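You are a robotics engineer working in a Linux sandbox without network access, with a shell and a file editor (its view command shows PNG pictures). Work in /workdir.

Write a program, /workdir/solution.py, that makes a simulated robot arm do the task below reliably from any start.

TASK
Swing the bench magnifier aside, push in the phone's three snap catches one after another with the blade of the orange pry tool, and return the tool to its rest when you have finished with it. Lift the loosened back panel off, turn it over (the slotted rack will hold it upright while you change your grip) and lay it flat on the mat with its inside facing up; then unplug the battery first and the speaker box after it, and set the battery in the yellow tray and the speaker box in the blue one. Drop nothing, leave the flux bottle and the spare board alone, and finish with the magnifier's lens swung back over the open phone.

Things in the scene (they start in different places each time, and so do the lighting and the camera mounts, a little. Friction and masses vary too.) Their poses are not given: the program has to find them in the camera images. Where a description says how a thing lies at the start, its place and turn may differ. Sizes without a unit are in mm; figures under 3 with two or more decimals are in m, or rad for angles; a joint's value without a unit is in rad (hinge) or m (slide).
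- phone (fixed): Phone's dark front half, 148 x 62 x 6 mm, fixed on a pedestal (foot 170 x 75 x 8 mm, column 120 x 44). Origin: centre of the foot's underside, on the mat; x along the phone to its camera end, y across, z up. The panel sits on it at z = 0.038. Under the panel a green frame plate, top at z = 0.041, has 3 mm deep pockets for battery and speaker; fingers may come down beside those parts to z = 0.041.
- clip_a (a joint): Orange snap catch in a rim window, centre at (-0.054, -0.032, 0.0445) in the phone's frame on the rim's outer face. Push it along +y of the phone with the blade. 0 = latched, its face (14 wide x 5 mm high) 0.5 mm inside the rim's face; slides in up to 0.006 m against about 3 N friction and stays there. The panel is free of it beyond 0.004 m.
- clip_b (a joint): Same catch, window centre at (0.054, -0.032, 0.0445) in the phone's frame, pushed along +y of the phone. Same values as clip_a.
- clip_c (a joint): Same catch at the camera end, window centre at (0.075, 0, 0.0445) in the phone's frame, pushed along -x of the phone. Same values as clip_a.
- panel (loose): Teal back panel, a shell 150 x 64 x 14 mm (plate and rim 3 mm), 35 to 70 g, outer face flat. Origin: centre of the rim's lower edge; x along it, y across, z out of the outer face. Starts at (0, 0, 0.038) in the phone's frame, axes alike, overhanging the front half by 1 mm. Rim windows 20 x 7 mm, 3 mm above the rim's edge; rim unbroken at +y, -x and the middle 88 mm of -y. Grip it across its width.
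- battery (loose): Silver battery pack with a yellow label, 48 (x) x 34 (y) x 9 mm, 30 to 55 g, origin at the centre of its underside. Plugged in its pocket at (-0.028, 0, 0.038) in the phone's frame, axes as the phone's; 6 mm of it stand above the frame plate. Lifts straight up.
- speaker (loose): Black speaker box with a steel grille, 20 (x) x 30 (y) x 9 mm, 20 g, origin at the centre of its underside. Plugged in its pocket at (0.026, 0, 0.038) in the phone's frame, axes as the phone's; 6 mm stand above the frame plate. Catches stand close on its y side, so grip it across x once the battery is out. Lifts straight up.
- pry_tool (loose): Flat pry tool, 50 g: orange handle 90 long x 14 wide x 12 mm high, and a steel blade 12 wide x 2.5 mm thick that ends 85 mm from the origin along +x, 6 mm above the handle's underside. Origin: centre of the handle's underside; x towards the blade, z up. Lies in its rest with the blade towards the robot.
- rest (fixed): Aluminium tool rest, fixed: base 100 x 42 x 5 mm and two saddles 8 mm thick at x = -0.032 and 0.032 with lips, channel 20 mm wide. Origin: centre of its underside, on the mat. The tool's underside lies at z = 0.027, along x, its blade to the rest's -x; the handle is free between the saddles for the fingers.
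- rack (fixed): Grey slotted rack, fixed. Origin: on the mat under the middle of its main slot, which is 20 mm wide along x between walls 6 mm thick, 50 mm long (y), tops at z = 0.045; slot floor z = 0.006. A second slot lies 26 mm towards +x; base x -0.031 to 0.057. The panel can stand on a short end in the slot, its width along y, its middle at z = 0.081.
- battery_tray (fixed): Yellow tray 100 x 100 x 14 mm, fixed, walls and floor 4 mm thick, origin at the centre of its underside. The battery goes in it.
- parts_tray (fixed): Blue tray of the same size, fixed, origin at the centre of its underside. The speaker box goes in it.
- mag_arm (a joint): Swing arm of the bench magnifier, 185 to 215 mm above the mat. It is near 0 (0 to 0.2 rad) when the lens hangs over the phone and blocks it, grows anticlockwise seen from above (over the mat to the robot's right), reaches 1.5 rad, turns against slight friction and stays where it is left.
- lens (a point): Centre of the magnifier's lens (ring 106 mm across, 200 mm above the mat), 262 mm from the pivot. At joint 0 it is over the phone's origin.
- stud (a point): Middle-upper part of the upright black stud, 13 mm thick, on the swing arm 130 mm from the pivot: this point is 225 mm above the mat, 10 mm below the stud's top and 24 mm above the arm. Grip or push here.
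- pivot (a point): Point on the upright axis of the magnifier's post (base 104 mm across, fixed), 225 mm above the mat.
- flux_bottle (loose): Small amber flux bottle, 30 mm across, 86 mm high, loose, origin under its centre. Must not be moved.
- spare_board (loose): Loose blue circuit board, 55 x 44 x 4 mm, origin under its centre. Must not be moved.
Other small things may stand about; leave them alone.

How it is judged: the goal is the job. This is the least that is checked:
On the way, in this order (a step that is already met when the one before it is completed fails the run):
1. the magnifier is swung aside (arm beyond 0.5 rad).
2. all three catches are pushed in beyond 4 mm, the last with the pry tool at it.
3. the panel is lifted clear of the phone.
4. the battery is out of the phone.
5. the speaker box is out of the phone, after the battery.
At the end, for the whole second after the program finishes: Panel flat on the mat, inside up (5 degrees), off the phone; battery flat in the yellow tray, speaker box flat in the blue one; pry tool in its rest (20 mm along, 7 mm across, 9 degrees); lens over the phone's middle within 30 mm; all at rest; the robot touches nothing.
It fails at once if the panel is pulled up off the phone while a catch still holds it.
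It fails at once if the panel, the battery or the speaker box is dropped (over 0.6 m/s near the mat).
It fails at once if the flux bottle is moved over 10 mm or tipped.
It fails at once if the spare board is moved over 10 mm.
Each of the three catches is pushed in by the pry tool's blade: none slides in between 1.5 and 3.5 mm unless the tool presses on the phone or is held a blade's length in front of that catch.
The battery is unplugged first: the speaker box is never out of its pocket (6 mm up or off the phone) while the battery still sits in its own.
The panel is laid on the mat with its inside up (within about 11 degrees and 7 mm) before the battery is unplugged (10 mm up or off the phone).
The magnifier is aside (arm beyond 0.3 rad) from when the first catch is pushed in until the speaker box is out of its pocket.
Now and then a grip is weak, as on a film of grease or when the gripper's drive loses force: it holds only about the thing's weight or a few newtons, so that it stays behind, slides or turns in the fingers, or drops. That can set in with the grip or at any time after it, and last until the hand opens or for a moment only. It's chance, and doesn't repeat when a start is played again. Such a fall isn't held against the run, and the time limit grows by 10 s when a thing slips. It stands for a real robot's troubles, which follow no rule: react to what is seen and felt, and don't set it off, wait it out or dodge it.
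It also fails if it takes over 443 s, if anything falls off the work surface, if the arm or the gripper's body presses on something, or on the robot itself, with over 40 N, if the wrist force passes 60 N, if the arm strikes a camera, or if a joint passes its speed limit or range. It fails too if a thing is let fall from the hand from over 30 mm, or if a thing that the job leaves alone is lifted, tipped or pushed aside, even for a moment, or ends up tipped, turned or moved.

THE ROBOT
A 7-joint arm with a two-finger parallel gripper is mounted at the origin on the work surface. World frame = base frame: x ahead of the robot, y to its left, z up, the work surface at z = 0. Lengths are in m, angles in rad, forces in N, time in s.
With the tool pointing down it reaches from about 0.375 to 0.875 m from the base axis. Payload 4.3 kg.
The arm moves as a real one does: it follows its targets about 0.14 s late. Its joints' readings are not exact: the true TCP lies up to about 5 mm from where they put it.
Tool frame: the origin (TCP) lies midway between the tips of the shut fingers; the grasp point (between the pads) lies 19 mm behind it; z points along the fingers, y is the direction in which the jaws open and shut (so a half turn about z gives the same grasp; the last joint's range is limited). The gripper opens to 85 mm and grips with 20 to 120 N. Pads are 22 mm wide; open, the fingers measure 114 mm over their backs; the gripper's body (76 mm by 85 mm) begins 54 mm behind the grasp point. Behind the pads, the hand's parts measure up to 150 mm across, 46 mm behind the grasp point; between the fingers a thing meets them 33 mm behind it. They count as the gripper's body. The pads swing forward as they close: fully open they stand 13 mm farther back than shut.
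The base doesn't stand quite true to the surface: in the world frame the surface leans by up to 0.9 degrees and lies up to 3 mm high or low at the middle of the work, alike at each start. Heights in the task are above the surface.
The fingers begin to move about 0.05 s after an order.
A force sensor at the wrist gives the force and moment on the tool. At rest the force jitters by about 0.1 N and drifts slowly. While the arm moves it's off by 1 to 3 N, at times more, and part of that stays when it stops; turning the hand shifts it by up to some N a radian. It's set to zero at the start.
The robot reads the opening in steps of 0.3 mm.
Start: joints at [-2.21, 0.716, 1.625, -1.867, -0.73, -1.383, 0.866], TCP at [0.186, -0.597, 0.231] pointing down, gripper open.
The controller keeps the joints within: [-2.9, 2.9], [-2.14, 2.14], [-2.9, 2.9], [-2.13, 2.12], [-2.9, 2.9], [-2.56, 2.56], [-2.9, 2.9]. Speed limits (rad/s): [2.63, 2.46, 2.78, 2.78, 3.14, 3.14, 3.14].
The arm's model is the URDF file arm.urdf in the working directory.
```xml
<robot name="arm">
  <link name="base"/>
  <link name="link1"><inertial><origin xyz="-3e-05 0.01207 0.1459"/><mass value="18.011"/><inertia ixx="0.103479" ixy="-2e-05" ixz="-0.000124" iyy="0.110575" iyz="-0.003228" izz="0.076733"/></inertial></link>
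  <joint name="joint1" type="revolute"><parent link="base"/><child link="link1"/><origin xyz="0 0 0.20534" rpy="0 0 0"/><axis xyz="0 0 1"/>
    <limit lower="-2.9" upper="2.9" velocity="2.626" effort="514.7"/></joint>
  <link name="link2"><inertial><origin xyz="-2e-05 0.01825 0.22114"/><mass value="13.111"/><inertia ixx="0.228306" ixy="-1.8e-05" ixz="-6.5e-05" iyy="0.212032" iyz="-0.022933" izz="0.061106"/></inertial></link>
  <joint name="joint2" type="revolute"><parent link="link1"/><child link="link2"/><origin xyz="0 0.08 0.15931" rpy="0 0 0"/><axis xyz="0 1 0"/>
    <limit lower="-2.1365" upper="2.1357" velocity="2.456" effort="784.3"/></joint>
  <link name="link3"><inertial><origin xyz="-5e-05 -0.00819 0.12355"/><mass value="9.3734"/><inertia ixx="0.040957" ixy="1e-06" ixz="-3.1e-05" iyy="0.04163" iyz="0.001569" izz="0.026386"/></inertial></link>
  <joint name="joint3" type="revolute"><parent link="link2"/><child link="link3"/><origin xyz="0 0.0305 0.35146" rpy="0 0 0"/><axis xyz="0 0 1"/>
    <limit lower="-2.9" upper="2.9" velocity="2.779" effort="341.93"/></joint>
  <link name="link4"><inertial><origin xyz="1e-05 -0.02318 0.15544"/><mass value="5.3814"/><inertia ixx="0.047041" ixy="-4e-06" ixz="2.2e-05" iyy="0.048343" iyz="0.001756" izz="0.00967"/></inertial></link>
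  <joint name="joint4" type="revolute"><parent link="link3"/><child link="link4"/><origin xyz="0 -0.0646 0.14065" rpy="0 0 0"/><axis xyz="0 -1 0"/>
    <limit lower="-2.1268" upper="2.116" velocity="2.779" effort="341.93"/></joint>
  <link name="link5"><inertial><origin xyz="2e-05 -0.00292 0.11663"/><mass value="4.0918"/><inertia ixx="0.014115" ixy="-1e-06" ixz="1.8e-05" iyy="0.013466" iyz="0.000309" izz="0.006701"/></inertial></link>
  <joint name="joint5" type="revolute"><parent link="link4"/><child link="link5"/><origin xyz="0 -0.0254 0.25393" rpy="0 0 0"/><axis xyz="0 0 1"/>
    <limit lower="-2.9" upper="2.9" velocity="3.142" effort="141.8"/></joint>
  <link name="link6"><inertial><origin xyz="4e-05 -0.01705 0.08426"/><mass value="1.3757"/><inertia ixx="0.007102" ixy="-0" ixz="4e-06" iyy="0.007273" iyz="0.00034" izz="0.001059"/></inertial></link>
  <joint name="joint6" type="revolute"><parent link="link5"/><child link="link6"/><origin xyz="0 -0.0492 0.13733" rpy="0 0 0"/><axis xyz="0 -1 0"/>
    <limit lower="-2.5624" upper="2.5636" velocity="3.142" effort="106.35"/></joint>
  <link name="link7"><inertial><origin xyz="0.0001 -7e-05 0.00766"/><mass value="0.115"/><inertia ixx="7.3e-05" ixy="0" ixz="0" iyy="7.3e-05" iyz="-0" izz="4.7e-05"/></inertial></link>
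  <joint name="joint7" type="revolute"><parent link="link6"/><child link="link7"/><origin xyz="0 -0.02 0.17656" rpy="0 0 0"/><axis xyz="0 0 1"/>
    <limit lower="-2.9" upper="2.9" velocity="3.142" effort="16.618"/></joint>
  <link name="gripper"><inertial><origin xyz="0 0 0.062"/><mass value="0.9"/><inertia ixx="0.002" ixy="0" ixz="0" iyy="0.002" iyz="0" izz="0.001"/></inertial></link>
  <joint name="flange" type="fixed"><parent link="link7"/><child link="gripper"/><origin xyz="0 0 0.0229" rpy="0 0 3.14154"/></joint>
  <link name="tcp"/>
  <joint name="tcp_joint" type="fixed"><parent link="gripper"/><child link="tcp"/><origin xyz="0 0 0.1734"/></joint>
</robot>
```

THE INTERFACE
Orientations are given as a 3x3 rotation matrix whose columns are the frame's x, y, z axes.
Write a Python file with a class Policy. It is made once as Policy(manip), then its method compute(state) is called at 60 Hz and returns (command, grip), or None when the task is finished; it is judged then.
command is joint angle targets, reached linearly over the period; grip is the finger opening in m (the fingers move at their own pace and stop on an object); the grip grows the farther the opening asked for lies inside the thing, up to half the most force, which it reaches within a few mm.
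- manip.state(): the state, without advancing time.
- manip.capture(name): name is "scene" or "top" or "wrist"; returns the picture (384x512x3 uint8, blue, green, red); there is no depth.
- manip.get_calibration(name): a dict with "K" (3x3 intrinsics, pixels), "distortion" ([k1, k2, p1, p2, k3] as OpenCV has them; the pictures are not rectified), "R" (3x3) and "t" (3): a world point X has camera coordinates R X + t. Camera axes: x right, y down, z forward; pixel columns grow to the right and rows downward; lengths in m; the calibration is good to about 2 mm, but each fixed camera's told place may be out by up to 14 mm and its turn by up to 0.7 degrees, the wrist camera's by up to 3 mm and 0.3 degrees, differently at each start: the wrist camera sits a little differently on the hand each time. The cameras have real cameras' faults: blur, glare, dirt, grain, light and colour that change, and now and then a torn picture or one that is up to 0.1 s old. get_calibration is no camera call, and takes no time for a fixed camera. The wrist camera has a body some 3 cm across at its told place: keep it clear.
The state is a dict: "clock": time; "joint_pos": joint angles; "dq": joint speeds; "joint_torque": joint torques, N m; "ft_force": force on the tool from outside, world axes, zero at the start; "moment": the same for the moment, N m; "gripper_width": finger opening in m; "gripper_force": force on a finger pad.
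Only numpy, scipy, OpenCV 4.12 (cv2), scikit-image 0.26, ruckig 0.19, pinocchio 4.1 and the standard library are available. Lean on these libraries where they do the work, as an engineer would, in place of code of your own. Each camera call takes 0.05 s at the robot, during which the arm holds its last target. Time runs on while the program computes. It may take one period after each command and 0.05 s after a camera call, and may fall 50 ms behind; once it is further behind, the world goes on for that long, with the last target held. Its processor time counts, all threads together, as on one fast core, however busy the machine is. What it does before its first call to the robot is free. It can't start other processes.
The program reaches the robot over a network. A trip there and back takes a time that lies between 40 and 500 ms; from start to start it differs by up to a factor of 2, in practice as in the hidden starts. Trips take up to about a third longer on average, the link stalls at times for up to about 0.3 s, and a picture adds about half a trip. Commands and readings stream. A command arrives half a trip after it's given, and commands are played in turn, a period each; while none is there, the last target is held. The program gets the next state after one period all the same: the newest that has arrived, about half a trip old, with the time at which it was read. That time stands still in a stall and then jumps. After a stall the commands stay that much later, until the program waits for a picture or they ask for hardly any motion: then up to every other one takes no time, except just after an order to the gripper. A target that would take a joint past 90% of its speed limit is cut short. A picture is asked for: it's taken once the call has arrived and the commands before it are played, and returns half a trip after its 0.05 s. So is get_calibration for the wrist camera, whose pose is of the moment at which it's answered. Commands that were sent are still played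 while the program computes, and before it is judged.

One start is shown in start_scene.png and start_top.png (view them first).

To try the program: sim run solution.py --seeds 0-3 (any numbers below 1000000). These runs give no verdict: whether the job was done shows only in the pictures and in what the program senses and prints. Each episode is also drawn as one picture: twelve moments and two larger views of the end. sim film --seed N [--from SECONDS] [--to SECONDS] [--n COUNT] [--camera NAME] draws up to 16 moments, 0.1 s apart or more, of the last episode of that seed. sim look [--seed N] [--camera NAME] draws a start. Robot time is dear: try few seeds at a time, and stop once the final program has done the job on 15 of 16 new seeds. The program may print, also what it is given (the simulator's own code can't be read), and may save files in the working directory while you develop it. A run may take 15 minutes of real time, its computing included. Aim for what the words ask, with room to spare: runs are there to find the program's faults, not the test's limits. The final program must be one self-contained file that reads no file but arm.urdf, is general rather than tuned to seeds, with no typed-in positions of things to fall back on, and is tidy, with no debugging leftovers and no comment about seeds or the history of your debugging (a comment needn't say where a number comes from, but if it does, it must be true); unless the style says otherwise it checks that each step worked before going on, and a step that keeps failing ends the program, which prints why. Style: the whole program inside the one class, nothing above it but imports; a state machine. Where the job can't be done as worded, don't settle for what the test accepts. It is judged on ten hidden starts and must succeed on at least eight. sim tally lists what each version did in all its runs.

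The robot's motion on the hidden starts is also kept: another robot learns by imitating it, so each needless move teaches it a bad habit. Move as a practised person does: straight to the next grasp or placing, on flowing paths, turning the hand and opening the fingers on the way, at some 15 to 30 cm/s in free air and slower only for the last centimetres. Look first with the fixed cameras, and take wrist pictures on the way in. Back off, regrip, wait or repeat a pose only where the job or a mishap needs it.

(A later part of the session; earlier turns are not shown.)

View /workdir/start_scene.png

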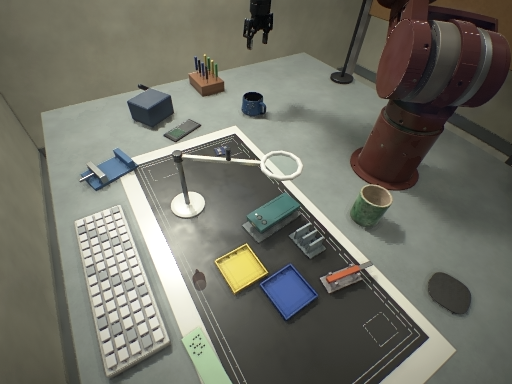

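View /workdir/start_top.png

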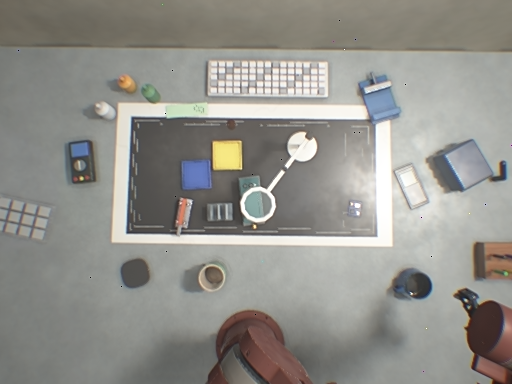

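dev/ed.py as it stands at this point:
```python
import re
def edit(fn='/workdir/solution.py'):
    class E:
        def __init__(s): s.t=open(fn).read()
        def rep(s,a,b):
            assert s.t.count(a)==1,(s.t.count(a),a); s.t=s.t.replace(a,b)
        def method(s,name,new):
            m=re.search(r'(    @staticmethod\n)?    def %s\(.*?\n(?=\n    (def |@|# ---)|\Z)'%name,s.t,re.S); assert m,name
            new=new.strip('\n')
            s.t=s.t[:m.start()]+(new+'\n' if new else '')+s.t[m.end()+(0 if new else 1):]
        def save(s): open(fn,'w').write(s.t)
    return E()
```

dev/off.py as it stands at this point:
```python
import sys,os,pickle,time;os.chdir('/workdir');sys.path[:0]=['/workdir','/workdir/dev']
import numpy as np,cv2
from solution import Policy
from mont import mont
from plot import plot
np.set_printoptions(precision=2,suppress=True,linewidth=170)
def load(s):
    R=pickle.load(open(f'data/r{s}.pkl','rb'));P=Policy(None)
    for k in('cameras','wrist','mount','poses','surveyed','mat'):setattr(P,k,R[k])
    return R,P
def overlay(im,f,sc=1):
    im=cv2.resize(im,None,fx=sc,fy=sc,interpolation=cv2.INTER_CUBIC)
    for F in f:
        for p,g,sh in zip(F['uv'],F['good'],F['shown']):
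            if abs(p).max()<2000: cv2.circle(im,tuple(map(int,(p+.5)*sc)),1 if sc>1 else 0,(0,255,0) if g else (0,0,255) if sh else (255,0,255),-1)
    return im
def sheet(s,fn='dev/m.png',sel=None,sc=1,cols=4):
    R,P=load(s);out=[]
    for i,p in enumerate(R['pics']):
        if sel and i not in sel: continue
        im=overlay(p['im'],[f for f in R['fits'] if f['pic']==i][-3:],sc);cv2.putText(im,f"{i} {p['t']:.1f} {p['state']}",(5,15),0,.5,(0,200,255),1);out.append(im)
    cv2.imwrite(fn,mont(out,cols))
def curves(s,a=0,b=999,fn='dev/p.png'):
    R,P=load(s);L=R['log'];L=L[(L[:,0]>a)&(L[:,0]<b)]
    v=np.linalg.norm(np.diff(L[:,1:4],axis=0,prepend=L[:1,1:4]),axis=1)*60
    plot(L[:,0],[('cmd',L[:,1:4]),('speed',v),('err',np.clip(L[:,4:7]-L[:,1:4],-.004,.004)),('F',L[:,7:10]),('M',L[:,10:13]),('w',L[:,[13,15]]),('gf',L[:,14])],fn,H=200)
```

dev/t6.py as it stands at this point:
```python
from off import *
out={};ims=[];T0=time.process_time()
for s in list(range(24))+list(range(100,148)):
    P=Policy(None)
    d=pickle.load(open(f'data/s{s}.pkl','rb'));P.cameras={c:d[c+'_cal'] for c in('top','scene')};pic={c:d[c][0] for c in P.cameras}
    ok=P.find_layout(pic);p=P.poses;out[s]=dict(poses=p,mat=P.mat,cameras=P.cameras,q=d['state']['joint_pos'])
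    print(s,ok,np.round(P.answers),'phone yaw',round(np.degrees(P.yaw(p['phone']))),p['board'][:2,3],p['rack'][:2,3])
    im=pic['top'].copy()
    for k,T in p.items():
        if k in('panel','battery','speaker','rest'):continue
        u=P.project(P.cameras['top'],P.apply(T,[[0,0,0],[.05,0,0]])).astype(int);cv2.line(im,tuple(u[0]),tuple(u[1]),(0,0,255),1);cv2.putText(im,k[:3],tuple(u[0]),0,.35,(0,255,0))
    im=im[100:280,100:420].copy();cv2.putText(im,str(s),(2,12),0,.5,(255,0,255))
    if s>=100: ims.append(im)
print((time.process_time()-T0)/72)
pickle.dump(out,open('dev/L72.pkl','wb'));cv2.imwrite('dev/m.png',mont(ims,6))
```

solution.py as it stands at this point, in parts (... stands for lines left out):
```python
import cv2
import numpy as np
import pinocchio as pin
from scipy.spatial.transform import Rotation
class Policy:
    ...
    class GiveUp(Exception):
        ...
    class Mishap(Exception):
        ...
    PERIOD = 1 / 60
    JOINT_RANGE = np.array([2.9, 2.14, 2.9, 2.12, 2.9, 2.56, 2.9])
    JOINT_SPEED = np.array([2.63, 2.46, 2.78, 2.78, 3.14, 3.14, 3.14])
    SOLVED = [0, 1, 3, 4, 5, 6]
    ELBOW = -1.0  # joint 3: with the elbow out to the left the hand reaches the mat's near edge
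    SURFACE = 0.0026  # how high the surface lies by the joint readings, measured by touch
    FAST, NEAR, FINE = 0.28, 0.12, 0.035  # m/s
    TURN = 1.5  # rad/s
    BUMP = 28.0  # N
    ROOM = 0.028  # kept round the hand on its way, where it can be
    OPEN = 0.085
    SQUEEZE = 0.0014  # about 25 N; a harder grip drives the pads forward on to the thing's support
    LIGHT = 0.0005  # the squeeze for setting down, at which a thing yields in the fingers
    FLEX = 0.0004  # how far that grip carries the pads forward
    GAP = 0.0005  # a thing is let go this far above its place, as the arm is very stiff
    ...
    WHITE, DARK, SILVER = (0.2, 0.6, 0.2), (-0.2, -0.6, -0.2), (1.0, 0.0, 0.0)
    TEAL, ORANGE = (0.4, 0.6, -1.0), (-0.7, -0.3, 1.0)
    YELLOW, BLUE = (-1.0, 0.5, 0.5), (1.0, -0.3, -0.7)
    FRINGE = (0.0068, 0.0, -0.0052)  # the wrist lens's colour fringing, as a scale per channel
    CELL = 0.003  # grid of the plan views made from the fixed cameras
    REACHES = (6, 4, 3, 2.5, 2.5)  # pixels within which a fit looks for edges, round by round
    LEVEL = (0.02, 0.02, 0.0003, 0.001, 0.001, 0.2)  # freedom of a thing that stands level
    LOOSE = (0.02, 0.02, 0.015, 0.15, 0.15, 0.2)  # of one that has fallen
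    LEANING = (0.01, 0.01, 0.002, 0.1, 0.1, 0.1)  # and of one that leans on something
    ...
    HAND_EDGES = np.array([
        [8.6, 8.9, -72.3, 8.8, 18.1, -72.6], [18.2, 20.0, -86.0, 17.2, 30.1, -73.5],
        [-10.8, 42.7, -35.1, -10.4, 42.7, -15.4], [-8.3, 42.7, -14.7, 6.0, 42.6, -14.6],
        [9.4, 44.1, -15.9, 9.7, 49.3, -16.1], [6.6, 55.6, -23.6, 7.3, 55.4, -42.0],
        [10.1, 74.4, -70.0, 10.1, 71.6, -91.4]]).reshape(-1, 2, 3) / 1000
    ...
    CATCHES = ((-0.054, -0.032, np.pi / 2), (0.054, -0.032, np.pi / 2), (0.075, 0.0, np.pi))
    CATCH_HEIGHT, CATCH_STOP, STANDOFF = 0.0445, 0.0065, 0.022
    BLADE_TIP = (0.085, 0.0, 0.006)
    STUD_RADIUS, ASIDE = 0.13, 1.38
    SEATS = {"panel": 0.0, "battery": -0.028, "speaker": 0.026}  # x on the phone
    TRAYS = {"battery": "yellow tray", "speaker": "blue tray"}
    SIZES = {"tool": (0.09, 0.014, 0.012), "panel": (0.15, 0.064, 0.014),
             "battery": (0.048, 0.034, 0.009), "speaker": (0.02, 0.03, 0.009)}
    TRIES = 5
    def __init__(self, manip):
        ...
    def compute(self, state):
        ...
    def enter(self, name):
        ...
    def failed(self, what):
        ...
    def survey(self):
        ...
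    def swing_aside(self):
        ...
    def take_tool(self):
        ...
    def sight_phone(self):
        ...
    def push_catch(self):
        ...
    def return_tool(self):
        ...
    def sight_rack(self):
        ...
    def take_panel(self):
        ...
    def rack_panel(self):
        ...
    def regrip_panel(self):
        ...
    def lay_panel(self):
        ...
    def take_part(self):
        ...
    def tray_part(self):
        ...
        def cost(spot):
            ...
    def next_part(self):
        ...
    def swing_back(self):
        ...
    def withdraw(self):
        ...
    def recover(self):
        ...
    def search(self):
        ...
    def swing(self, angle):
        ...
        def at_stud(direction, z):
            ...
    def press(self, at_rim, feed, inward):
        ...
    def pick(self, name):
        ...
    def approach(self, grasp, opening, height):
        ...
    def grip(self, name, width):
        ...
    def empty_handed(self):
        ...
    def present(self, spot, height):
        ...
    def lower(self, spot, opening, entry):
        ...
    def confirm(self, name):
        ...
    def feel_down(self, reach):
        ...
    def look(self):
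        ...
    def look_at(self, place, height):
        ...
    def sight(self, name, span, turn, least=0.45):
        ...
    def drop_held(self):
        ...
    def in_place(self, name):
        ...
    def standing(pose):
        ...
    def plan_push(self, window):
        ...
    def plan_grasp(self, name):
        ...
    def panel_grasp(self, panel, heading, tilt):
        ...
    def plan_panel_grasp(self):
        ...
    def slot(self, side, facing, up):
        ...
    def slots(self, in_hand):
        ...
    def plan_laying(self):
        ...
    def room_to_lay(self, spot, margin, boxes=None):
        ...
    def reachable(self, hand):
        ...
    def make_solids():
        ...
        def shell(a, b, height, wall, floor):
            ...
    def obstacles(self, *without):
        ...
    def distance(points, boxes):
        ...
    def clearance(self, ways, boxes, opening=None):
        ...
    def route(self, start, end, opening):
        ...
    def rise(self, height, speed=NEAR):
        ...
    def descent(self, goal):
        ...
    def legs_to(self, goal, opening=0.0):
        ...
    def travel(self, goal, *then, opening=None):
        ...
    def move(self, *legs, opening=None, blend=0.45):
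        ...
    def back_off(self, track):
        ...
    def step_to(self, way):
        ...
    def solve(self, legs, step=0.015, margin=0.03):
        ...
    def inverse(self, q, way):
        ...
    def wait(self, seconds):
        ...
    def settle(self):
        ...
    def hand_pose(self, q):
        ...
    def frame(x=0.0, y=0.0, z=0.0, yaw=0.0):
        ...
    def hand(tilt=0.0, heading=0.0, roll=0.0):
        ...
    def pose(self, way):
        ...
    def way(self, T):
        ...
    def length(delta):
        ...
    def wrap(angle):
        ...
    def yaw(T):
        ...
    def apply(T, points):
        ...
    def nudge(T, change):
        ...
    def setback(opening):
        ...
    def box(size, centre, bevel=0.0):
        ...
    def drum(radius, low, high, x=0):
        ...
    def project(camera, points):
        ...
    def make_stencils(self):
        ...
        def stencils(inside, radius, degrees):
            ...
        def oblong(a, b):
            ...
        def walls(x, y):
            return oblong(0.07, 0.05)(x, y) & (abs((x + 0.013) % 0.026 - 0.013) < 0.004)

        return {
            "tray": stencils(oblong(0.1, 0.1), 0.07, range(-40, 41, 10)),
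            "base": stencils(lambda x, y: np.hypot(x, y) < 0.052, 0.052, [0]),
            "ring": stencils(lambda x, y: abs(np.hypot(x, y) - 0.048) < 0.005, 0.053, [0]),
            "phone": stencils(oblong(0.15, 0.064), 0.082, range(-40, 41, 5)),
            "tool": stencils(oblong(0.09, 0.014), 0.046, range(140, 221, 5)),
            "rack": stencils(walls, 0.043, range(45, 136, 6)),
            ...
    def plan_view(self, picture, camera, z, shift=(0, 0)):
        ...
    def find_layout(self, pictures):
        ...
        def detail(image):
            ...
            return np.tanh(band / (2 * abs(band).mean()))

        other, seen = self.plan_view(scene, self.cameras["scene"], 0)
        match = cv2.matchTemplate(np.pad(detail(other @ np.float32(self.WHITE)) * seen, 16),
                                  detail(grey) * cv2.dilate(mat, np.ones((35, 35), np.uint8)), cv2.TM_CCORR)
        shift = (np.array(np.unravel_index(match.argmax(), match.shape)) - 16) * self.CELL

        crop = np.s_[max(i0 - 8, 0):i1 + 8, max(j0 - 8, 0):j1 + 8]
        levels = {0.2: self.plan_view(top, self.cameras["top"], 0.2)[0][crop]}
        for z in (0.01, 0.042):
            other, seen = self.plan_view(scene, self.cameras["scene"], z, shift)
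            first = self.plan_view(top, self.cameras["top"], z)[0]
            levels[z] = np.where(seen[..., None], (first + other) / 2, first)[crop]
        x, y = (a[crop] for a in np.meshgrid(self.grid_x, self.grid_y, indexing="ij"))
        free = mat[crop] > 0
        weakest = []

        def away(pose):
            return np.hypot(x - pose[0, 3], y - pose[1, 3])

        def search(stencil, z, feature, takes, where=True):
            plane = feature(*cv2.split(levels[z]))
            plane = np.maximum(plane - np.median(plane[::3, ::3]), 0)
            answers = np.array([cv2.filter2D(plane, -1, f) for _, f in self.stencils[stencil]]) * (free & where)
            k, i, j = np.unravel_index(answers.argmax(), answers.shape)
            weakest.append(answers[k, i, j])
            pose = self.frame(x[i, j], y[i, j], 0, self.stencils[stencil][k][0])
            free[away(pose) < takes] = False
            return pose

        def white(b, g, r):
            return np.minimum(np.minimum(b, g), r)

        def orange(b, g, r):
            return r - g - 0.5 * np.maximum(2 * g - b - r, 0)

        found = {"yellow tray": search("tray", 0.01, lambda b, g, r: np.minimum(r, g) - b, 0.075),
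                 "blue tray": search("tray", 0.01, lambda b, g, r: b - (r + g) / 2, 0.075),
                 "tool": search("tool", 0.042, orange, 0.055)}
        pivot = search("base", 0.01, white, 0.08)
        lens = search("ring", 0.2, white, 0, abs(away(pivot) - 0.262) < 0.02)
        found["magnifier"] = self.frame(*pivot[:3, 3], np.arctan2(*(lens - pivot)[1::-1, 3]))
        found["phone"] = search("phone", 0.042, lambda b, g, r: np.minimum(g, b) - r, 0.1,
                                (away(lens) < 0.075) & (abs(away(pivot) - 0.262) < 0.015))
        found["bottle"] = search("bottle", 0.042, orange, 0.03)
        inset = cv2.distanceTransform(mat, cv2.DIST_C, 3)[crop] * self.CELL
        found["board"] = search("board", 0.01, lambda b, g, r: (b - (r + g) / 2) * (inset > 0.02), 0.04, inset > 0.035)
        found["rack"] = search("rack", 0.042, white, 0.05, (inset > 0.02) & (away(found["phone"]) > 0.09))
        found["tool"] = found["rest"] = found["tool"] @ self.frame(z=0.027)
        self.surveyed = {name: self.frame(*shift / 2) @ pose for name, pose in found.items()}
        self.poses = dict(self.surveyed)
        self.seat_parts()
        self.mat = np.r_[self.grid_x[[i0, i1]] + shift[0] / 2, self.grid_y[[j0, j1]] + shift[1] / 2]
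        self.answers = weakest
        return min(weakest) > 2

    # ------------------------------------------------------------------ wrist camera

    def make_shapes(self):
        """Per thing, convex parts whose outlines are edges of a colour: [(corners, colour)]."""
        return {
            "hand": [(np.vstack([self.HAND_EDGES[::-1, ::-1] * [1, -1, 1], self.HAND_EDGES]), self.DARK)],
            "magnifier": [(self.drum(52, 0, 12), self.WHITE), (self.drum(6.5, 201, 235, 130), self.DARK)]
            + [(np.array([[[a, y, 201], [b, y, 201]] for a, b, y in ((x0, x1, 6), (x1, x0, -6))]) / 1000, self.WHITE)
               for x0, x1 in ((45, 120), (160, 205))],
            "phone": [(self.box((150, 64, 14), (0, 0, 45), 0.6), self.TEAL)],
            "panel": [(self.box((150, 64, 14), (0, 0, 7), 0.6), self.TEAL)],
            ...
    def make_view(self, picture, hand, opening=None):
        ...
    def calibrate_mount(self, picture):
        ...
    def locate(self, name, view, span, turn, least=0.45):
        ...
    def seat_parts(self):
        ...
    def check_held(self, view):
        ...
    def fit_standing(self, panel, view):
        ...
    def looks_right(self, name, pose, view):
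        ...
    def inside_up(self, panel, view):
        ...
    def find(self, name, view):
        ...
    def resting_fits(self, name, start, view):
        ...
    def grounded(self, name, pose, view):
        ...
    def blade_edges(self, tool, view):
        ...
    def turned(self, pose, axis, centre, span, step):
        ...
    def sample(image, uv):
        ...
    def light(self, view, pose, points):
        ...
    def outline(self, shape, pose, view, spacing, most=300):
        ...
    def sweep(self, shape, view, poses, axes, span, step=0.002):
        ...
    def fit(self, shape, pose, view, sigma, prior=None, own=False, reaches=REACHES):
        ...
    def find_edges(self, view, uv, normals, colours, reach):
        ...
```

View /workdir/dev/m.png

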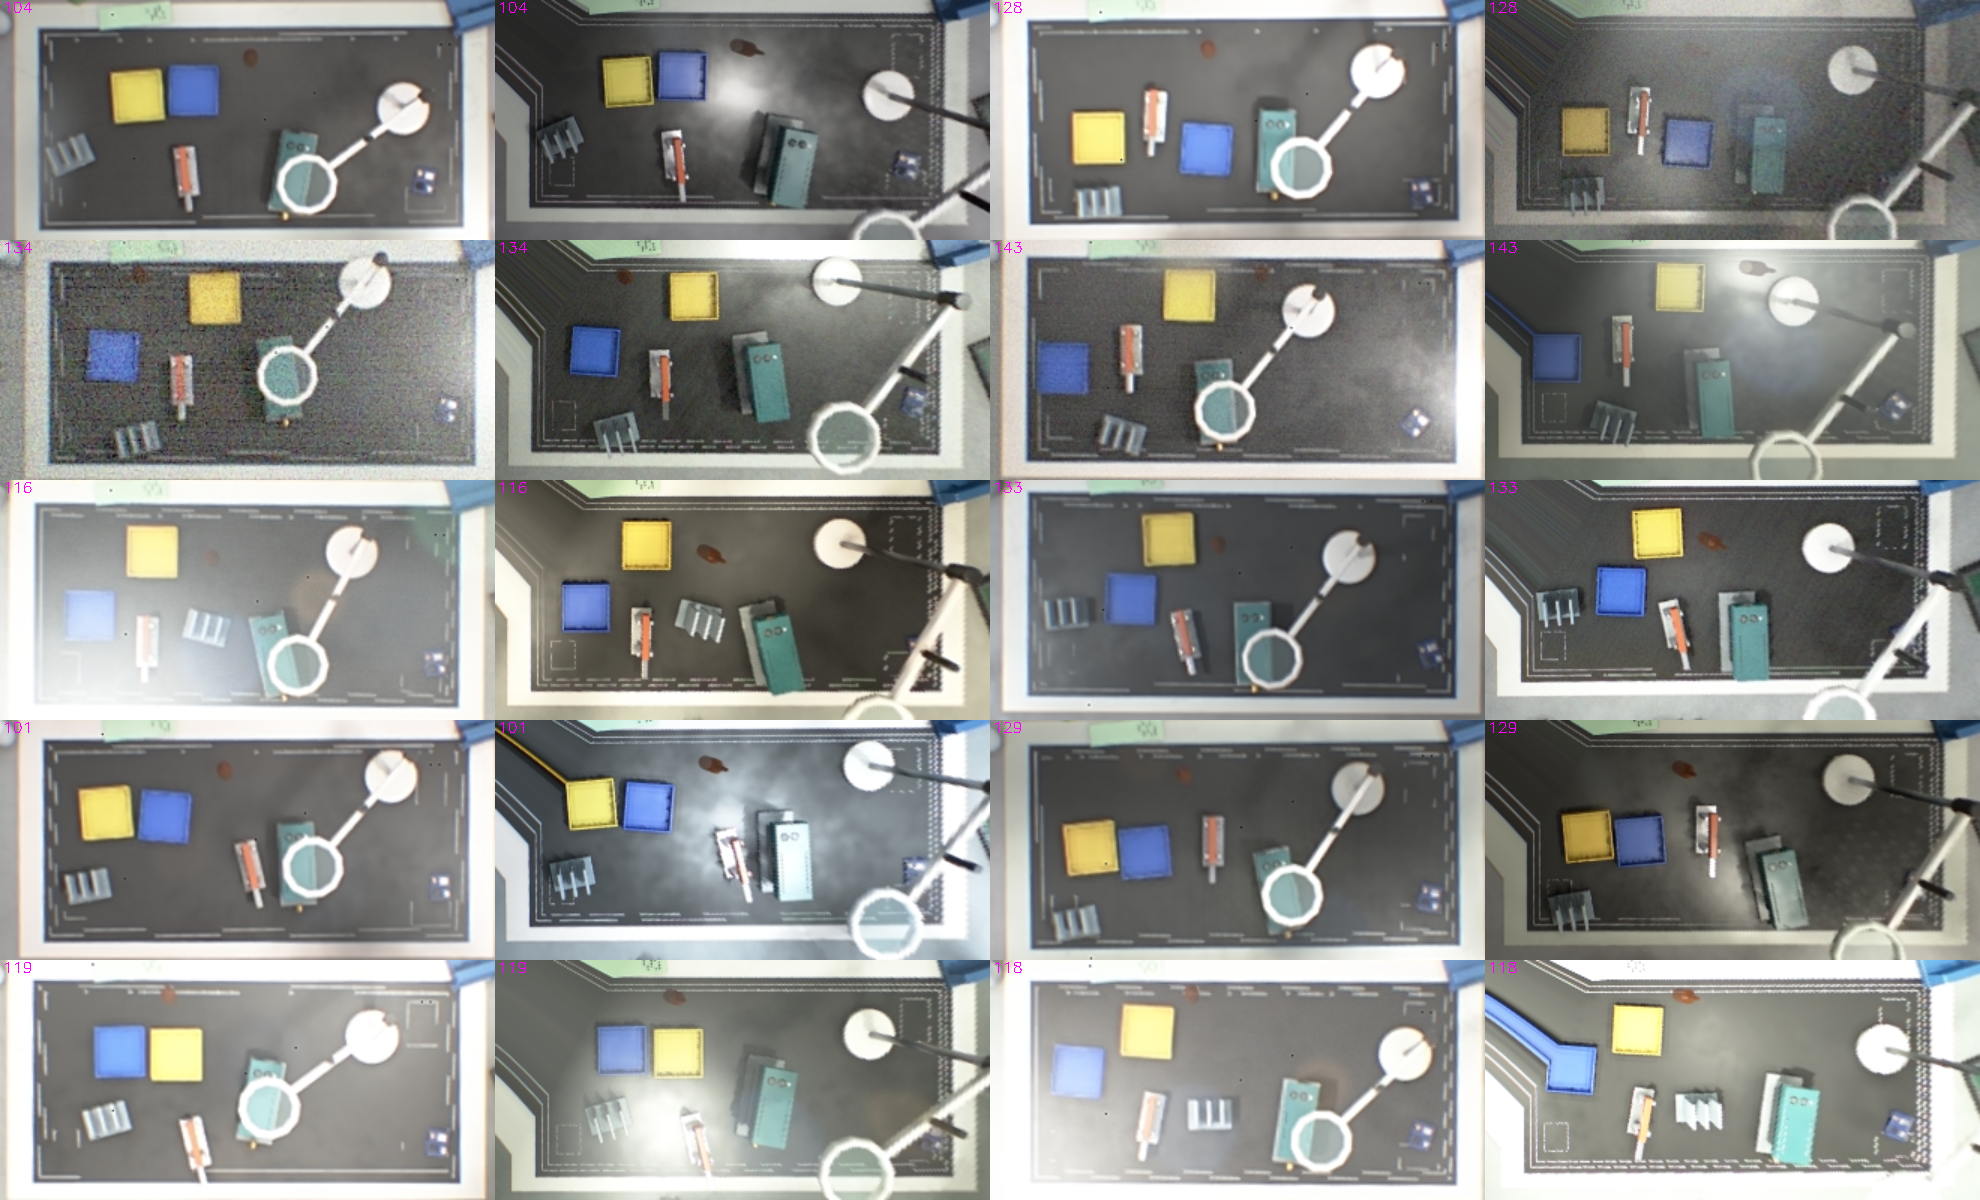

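```bash
cd /workdir/dev && cp L72.pkl L72old.pkl && python - <<'E'
from ed import edit
e=edit()
a=e.t.index('        crop = np.s_[max(i0 - 8');b=e.t.index('        found["tool"] = found["rest"]')
e.t=e.t[:a]+'''        crop = np.s_[max(i0 - 8, 0):i1 + 8, max(j0 - 8, 0):j1 + 8]
        x, y = (a[crop] for a in np.meshgrid(self.grid_x, self.grid_y, indexing="ij"))
        inset = cv2.distanceTransform(mat, cv2.DIST_C, 3)[crop] * self.CELL
        free, scores = inset > 0, []

        def both(z):
            first = self.plan_view(top, self.cameras["top"], z)[0]
            second, seen = self.plan_view(scene, self.cameras["scene"], z, shift)
            return np.stack([first[crop], np.where(seen[..., None], second, first)[crop]]).transpose(3, 0, 1, 2)

        def stand_out(planes):
            return np.maximum(planes - np.median(planes[..., ::3, ::3], (-2, -1), keepdims=True), 0)

        def either(planes):
            """Glare or the magnifier may hide a colour from one of the cameras."""
            planes = stand_out(planes)
            return (planes.max(0) + planes.mean(0)) / 2

        def away(pose):
            return np.hypot(x - pose[0, 3], y - pose[1, 3])

        def search(stencil, plane, takes, where=True):
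            rows, columns = (np.flatnonzero((free & where).any(axis)) for axis in (1, 0))
            if not len(rows):
                scores.append(0)
                return np.eye(4)
            edge = len(self.stencils[stencil][0][1]) // 2
            part = np.s_[max(rows[0] - edge, 0):rows[-1] + edge, max(columns[0] - edge, 0):columns[-1] + edge]
            answers = np.array([cv2.filter2D(plane[part], -1, f) for _, f in self.stencils[stencil]]) * (free & where)[part]
            k, i, j = np.unravel_index(answers.argmax(), answers.shape)
            scores.append(answers[k, i, j])
            pose = self.frame(x[part][i, j], y[part][i, j], 0, self.stencils[stencil][k][0])
            free[away(pose) < takes] = False
            return pose

        b, g, r = low = both(0.01)
        blue = either(b - (r + g) / 2)
        found = {"yellow tray": search("tray", either(np.minimum(r, g) - b), 0.085),
                 "blue tray": search("tray", blue, 0.085)}
        pivot = search("base", stand_out(low.min(0)).min(0), 0.08)
        lens = search("ring", stand_out(self.plan_view(top, self.cameras["top"], 0.2)[0][crop].min(2)), 0,
                      abs(away(pivot) - 0.262) < 0.02)
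        found["magnifier"] = self.frame(*pivot[:3, 3], np.arctan2(*(lens - pivot)[1::-1, 3]))
        b, g, r = high = both(0.042)
        found["phone"] = search("phone", stand_out(np.minimum(g, b) - r).max(0), 0.095,
                                (away(lens) < 0.075) & (abs(away(pivot) - 0.262) < 0.015))
        orange = either(r - g - 0.5 * np.maximum(2 * g - b - r, 0))
        found["tool"] = search("tool", orange, 0.055)
        found["bottle"] = search("bottle", orange, 0.03)
        grey = [view - cv2.medianBlur(np.uint8(view), 51) for view in high.mean(0)]
        grey = 40 * np.tanh(np.maximum(0.7 * grey[0] + 0.3 * grey[1], 0) / 40) * (inset > 0)
        found["rack"] = search("rack", grey, 0.075, (inset > 0.02) & (away(found["tool"]) > 0.08) & (away(lens) > 0.08))
        found["board"] = search("board", blue * (inset > 0.02), 0.04, inset > 0.035)
'''+e.t[b:]
e.rep('''        self.answers = weakest
        return min(weakest) > 2''','''        self.answers = scores
        return min(scores) > 2''')
e.rep('''            "rack": stencils(walls, 0.043, range(45, 136, 6)),''','''            "rack": [(yaw, (a + b) / 2) for (yaw, a), (_, b) in zip(*(
                stencils(inside, 0.052, range(45, 136, 6)) for inside in (walls, oblong(0.085, 0.06))))],''')
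e.save()
E
cat > t7.py <<'E'
from off import *
A,B=(pickle.load(open(f,'rb')) for f in('dev/L72old.pkl','dev/L72.pkl'))
for s in A:
    o=[]
    for k in('yellow tray','blue tray','magnifier','phone','tool','bottle','rack','board'):
        a,b=A[s]['poses'][k],B[s]['poses'][k];d=np.linalg.norm((a-b)[:2,3])*1e3;r=np.degrees(Policy.wrap(Policy.yaw(b)-Policy.yaw(a)))
        if d>6.5 or abs(r)>10.5:o.append(f'{k} {d:.0f}mm {r:.0f}deg')
    if o:print(s,o)
for s in range(7):
    R,P=load(s)
    print(s,[(k,((B[s]['poses'][k]-R['poses'][k2])[:2,3]*1e3).round().tolist(),round(np.degrees(P.wrap(P.yaw(B[s]['poses'][k])-P.yaw(R['poses'][k2]))))) for k,k2 in(('phone','phone'),('rack','rack'),('tool','rest'))])
E
python t6.py | cut -c1-110; python t7.py
```

View /workdir/dev/m.png

```text
0 True [62. 58. 97. 71. 30. 52. 13. 18. 11.] phone yaw -15 [ 0.46 -0.4 ] [0.45 0.23]
1 True [ 76.  71. 102.  74.  29.  52.  18.  19.  14.] phone yaw 10 [ 0.45 -0.34] [0.42 0.27]
2 True [80. 73. 96. 89. 28. 54. 21. 20.  9.] phone yaw -15 [ 0.46 -0.35] [0.57 0.07]
3 True [ 72.  63. 107.  83.  31.  56.  16.  18.  14.] phone yaw 5 [ 0.43 -0.4 ] [0.58 0.08]
4 True [ 58.  55. 100.  89.  24.  27.  14.  18.   9.] phone yaw -10 [ 0.43 -0.34] [0.46 0.21]
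5 True [64. 64. 96. 63. 24. 44. 14. 16. 14.] phone yaw -10 [ 0.48 -0.34] [0.47 0.29]
6 True [72. 65. 99. 93. 23. 39. 16. 20.  9.] phone yaw -5 [ 0.44 -0.37] [0.43 0.06]
7 True [68. 65. 92. 88. 21. 48. 10. 17.  9.] phone yaw -10 [ 0.44 -0.35] [0.51 0.31]
8 True [73. 44. 77. 82. 10. 36. 19. 18. 11.] phone yaw -15 [ 0.44 -0.36] [0.48 0.07]
9 True [52. 61. 72. 46. 27. 45. 23. 15. 13.] phone yaw 10 [ 0.44 -0.36] [0.46 0.36]
10 True [ 73.  69. 106.  84.  29.  45.  17.  19.  15.] phone yaw -10 [ 0.42 -0.36] [0.53 0.36]
11 True [61. 52. 60. 35. 15. 24. 18. 21.  7.] phone yaw -15 [ 0.39 -0.04] [0.46 0.04]
12 True [71. 64. 94. 79. 23. 50. 12. 19. 10.] phone yaw -10 [ 0.44 -0.33] [0.56 0.16]
13 True [70. 68. 76. 75. 27. 51. 17. 15. 11.] phone yaw -10 [ 0.47 -0.37] [0.42 0.23]
14 True [72. 74. 96. 73. 31. 55. 16. 21. 14.] phone yaw 10 [ 0.45 -0.32] [0.43 0.04]
15 True [68. 67. 99. 81. 23. 43.  9. 18.  9.] phone yaw -15 [ 0.43 -0.35] [0.61 0.27]
16 True [70. 66. 66. 73. 18. 42. 14. 19.  7.] phone yaw -5 [ 0.49 -0.39] [0.6  0.05]
17 True [ 61.  67. 111.  83.  30.  33.  22.  20.  15.] phone yaw -10 [ 0.43 -0.34] [0.48 0.29]
18 True [47. 57. 79. 38. 24. 43. 21. 17. 13.] phone yaw -15 [ 0.42 -0.32] [0.47 0.34]
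19 True [66. 56. 91. 80. 27. 50. 13. 20. 10.] phone yaw -15 [ 0.43 -0.36] [0.49 0.06]
20 True [65. 62. 62. 91. 13. 45. 16. 18. 10.] phone yaw 15 [ 0.48 -0.4 ] [0.46 0.34]
21 True [50. 44. 64. 84. 17. 38. 10. 20. 12.] phone yaw -10 [ 0.48 -0.33] [0.54 0.04]
22 True [ 68.  82. 109.  76.  32.  58.  16.  16.   9.] phone yaw 5 [ 0.49 -0.38] [0.43 0.12]
23 True [ 78.  57. 101.  79.  26.  54.  19.  17.  13.] phone yaw -10 [ 0.43 -0.35] [0.42 0.24]
100 True [ 65.  61. 101.  86.  24.  35.  15.  20.   9.] phone yaw -15 [ 0.45 -0.39] [0.44 0.14]
101 True [73. 70. 93. 80. 13. 31. 20. 18.  9.] phone yaw 20 [ 0.48 -0.37] [0.49 0.34]
102 True [72. 57. 91. 77. 23. 52. 11. 16.  9.] phone yaw -5 [ 0.47 -0.37] [0.57 0.37]
103 True [ 53.  73. 103.  63.  41.  35.  22.  18.  13.] phone yaw 10 [ 0.45 -0.34] [0.43 0.14]
104 True [66. 59. 97. 91. 14. 37.  9. 13. 11.] phone yaw -10 [ 0.45 -0.35] [0.52 0.35]
105 True [61. 61. 86. 61. 27. 48. 16. 17. 14.] phone yaw -5 [ 0.42 -0.35] [0.44 0.08]
106 True [65. 64. 76. 78. 27. 47. 20. 19. 14.] phone yaw -5 [ 0.47 -0.37] [0.54 0.12]
107 True [ 76.  74. 115.  80.  31.  40.  14.  18.  10.] phone yaw 5 [ 0.48 -0.38] [0.59 0.32]
108 True [70. 71. 97. 77. 28. 46. 17. 19. 15.] phone yaw -5 [ 0.42 -0.37] [0.48 0.08]
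109 True [77. 67. 92. 53. 17. 43. 19. 21.  8.] phone yaw -5 [ 0.44 -0.37] [0.44 0.11]
110 True [62. 80. 75. 72. 34. 56. 14. 19. 10.] phone yaw 0 [ 0.48 -0.36] [0.53 0.14]
111 True [56. 53. 93. 84. 11. 50. 13. 18.  7.] phone yaw 5 [ 0.43 -0.36] [0.47 0.32]
112 True [69. 62. 88. 82. 25. 50. 15. 16. 12.] phone yaw -15 [ 0.48 -0.33] [0.49 0.27]
113 True [ 70.  69. 106.  93.  22.  39.  14.  18.   8.] phone yaw 5 [ 0.43 -0.34] [0.49 0.32]
114 True [73. 62. 94. 89. 22. 51. 12. 18.  8.] phone yaw 5 [ 0.47 -0.37] [0.44 0.06]
115 True [69. 69. 66. 61. 26. 47. 15. 12. 13.] phone yaw 10 [ 0.46 -0.36] [0.44 0.33]
116 True [68. 60. 58. 45. 29. 50. 17. 19.  5.] phone yaw 10 [ 0.44 -0.38] [0.52 0.09]
117 True [ 77.  74. 103.  84.  34.  50.  20.  17.  15.] phone yaw -5 [ 0.44 -0.36] [0.46 0.2 ]
118 True [47. 52. 72. 52. 36. 10. 29. 18. 19.] phone yaw -10 [ 0.47 -0.35] [0.5  0.07]
119 True [45. 56. 80. 53. 18. 20. 17. 17. 13.] phone yaw -10 [ 0.44 -0.39] [0.49 0.29]
120 True [ 68.  71. 109.  83.  25.  40.  18.  18.  11.] phone yaw 5 [ 0.48 -0.34] [0.57 0.1 ]
121 True [80. 67. 85. 80. 26. 48. 12. 16. 11.] phone yaw 5 [ 0.46 -0.36] [0.58 0.36]
122 True [70. 62. 84. 77. 29. 46. 13. 14.  8.] phone yaw -10 [ 0.47 -0.37] [0.43 0.32]
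123 True [60. 56. 73. 69. 19. 43. 11. 16.  8.] phone yaw -10 [ 0.41 -0.37] [0.47 0.35]
124 True [69. 56. 81. 82. 22. 52. 10. 19. 10.] phone yaw 5 [ 0.48 -0.35] [0.43 0.14]
125 True [69. 76. 53. 61. 28. 52. 18. 18.  9.] phone yaw -15 [ 0.4  -0.39] [0.51 0.07]
126 True [66. 66. 80. 55. 28. 55. 20. 17. 16.] phone yaw 15 [ 0.49 -0.36] [0.49 0.31]
127 True [51. 43. 78. 64. 17. 41.  6. 16.  7.] phone yaw 10 [ 0.5  -0.38] [0.55 0.31]
128 True [59. 59. 66. 83. 21. 36. 17. 18.  6.] phone yaw -5 [ 0.43 -0.36] [0.41 0.3 ]
129 True [59. 55. 61. 95. 14. 38. 16. 15. 11.] phone yaw 25 [ 0.45 -0.38] [0.41 0.34]
130 True [55. 57. 91. 81. 26. 34. 14. 20. 14.] phone yaw -5 [ 0.43 -0.32] [0.51 0.14]
131 True [77. 65. 88. 88. 18. 37. 19. 19.  8.] phone yaw -10 [ 0.42 -0.33] [0.49 0.24]
132 True [ 62.  49. 102.  69.  24.  50.  16.  20.   8.] phone yaw 10 [ 0.45 -0.36] [0.54 0.13]
133 True [72. 77. 91. 78. 28. 53. 18. 18.  6.] phone yaw 5 [ 0.46 -0.39] [0.55 0.36]
134 True [65. 64. 81. 76. 25. 49. 16. 17. 11.] phone yaw 10 [ 0.47 -0.37] [0.42 0.25]
135 True [ 77.  69. 103.  84.  21.  56.  20.  21.  15.] phone yaw 15 [ 0.47 -0.36] [0.44 0.06]
136 True [ 67.  72. 111.  83.  32.  33.  16.  18.  12.] phone yaw -5 [ 0.46 -0.33] [0.42 0.2 ]
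137 True [64. 59. 98. 80. 22. 39. 12. 18. 13.] phone yaw 5 [ 0.45 -0.37] [0.59 0.34]
138 True [ 75.  71. 111.  83.  25.  52.  19.  18.  12.] phone yaw 15 [ 0.49 -0.37] [0.43 0.3 ]
139 True [67. 65. 89. 81. 26. 47. 19. 17. 11.] phone yaw -10 [ 0.49 -0.4 ] [0.53 0.15]
140 True [ 76.  62. 100.  86.  34.  55.  19.  17.  13.] phone yaw -10 [ 0.48 -0.37] [0.49 0.32]
141 True [67. 74. 95. 88. 31. 48. 15. 21.  9.] phone yaw -10 [ 0.41 -0.34] [0.46 0.29]
142 True [59. 62. 80. 92. 20. 46. 11. 20. 11.] phone yaw 10 [ 0.45 -0.38] [0.44 0.24]
143 True [54. 48. 84. 86. 17. 42.  8. 18. 11.] phone yaw 5 [ 0.45 -0.34] [0.43 0.24]
144 True [ 67.  56. 101.  88.  27.  50.  12.  15.   9.] phone yaw -15 [ 0.45 -0.33] [0.44 0.23]
145 True [70. 73. 87. 70. 34. 41. 14. 17. 17.] phone yaw -10 [ 0.47 -0.35] [0.44 0.21]
146 True [51. 51. 90. 83. 38. 29. 30. 15. 14.] phone yaw -5 [ 0.41 -0.34] [0.44 0.19]
147 True [66. 52. 99. 76. 24. 56. 12. 20. 17.] phone yaw 5 [ 0.5  -0.37] [0.6  0.09]
1.1023218487638888
4 ['blue tray 9mm 0deg']
11 ['board 335mm 0deg']
12 ['board 24mm 0deg']
16 ['board 7mm 0deg']
23 ['board 9mm 0deg']
100 ['rack 7mm 6deg', 'board 24mm 0deg']
101 ['phone 30mm 60deg', 'board 21mm 0deg']
104 ['rack 538mm 66deg']
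105 ['blue tray 9mm 0deg', 'rack 7mm 0deg', 'board 9mm 0deg']
109 ['board 9mm 0deg']
116 ['rack 27mm 0deg', 'board 487mm 0deg']
118 ['phone 7mm 0deg']
121 ['board 9mm 0deg']
123 ['board 9mm 0deg']
125 ['board 7mm 0deg']
128 ['rack 163mm -6deg', 'board 675mm 0deg']
131 ['board 24mm 0deg']
132 ['phone 7mm 0deg', 'board 21mm 0deg']
133 ['rack 27mm 0deg', 'board 777mm 0deg']
134 ['rack 749mm 18deg']
141 ['board 15mm 0deg']
143 ['rack 330mm 24deg']
147 ['phone 7mm 0deg']
0 [('phone', [-5.0, -12.0], -1), ('rack', [2.0, 1.0], 3), ('tool', [5.0, 2.0], 0)]
1 [('phone', [-2.0, 10.0], -3), ('rack', [-2.0, 11.0], 3), ('tool', [4.0, 10.0], 0)]
2 [('phone', [8.0, 11.0], -3), ('rack', [7.0, 7.0], -4), ('tool', [12.0, 7.0], 0)]
3 [('phone', [0.0, -9.0], 3), ('rack', [4.0, -5.0], 0), ('tool', [6.0, -3.0], 0)]
4 [('phone', [-14.0, -6.0], 2), ('rack', [-6.0, -6.0], 0), ('tool', [-5.0, 4.0], 0)]
5 [('phone', [-0.0, -5.0], -4), ('rack', [1.0, -4.0], -2), ('tool', [5.0, -1.0], 0)]
6 [('phone', [3.0, -9.0], -1), ('rack', [5.0, -5.0], 1), ('tool', [5.0, -3.0], 0)]
```

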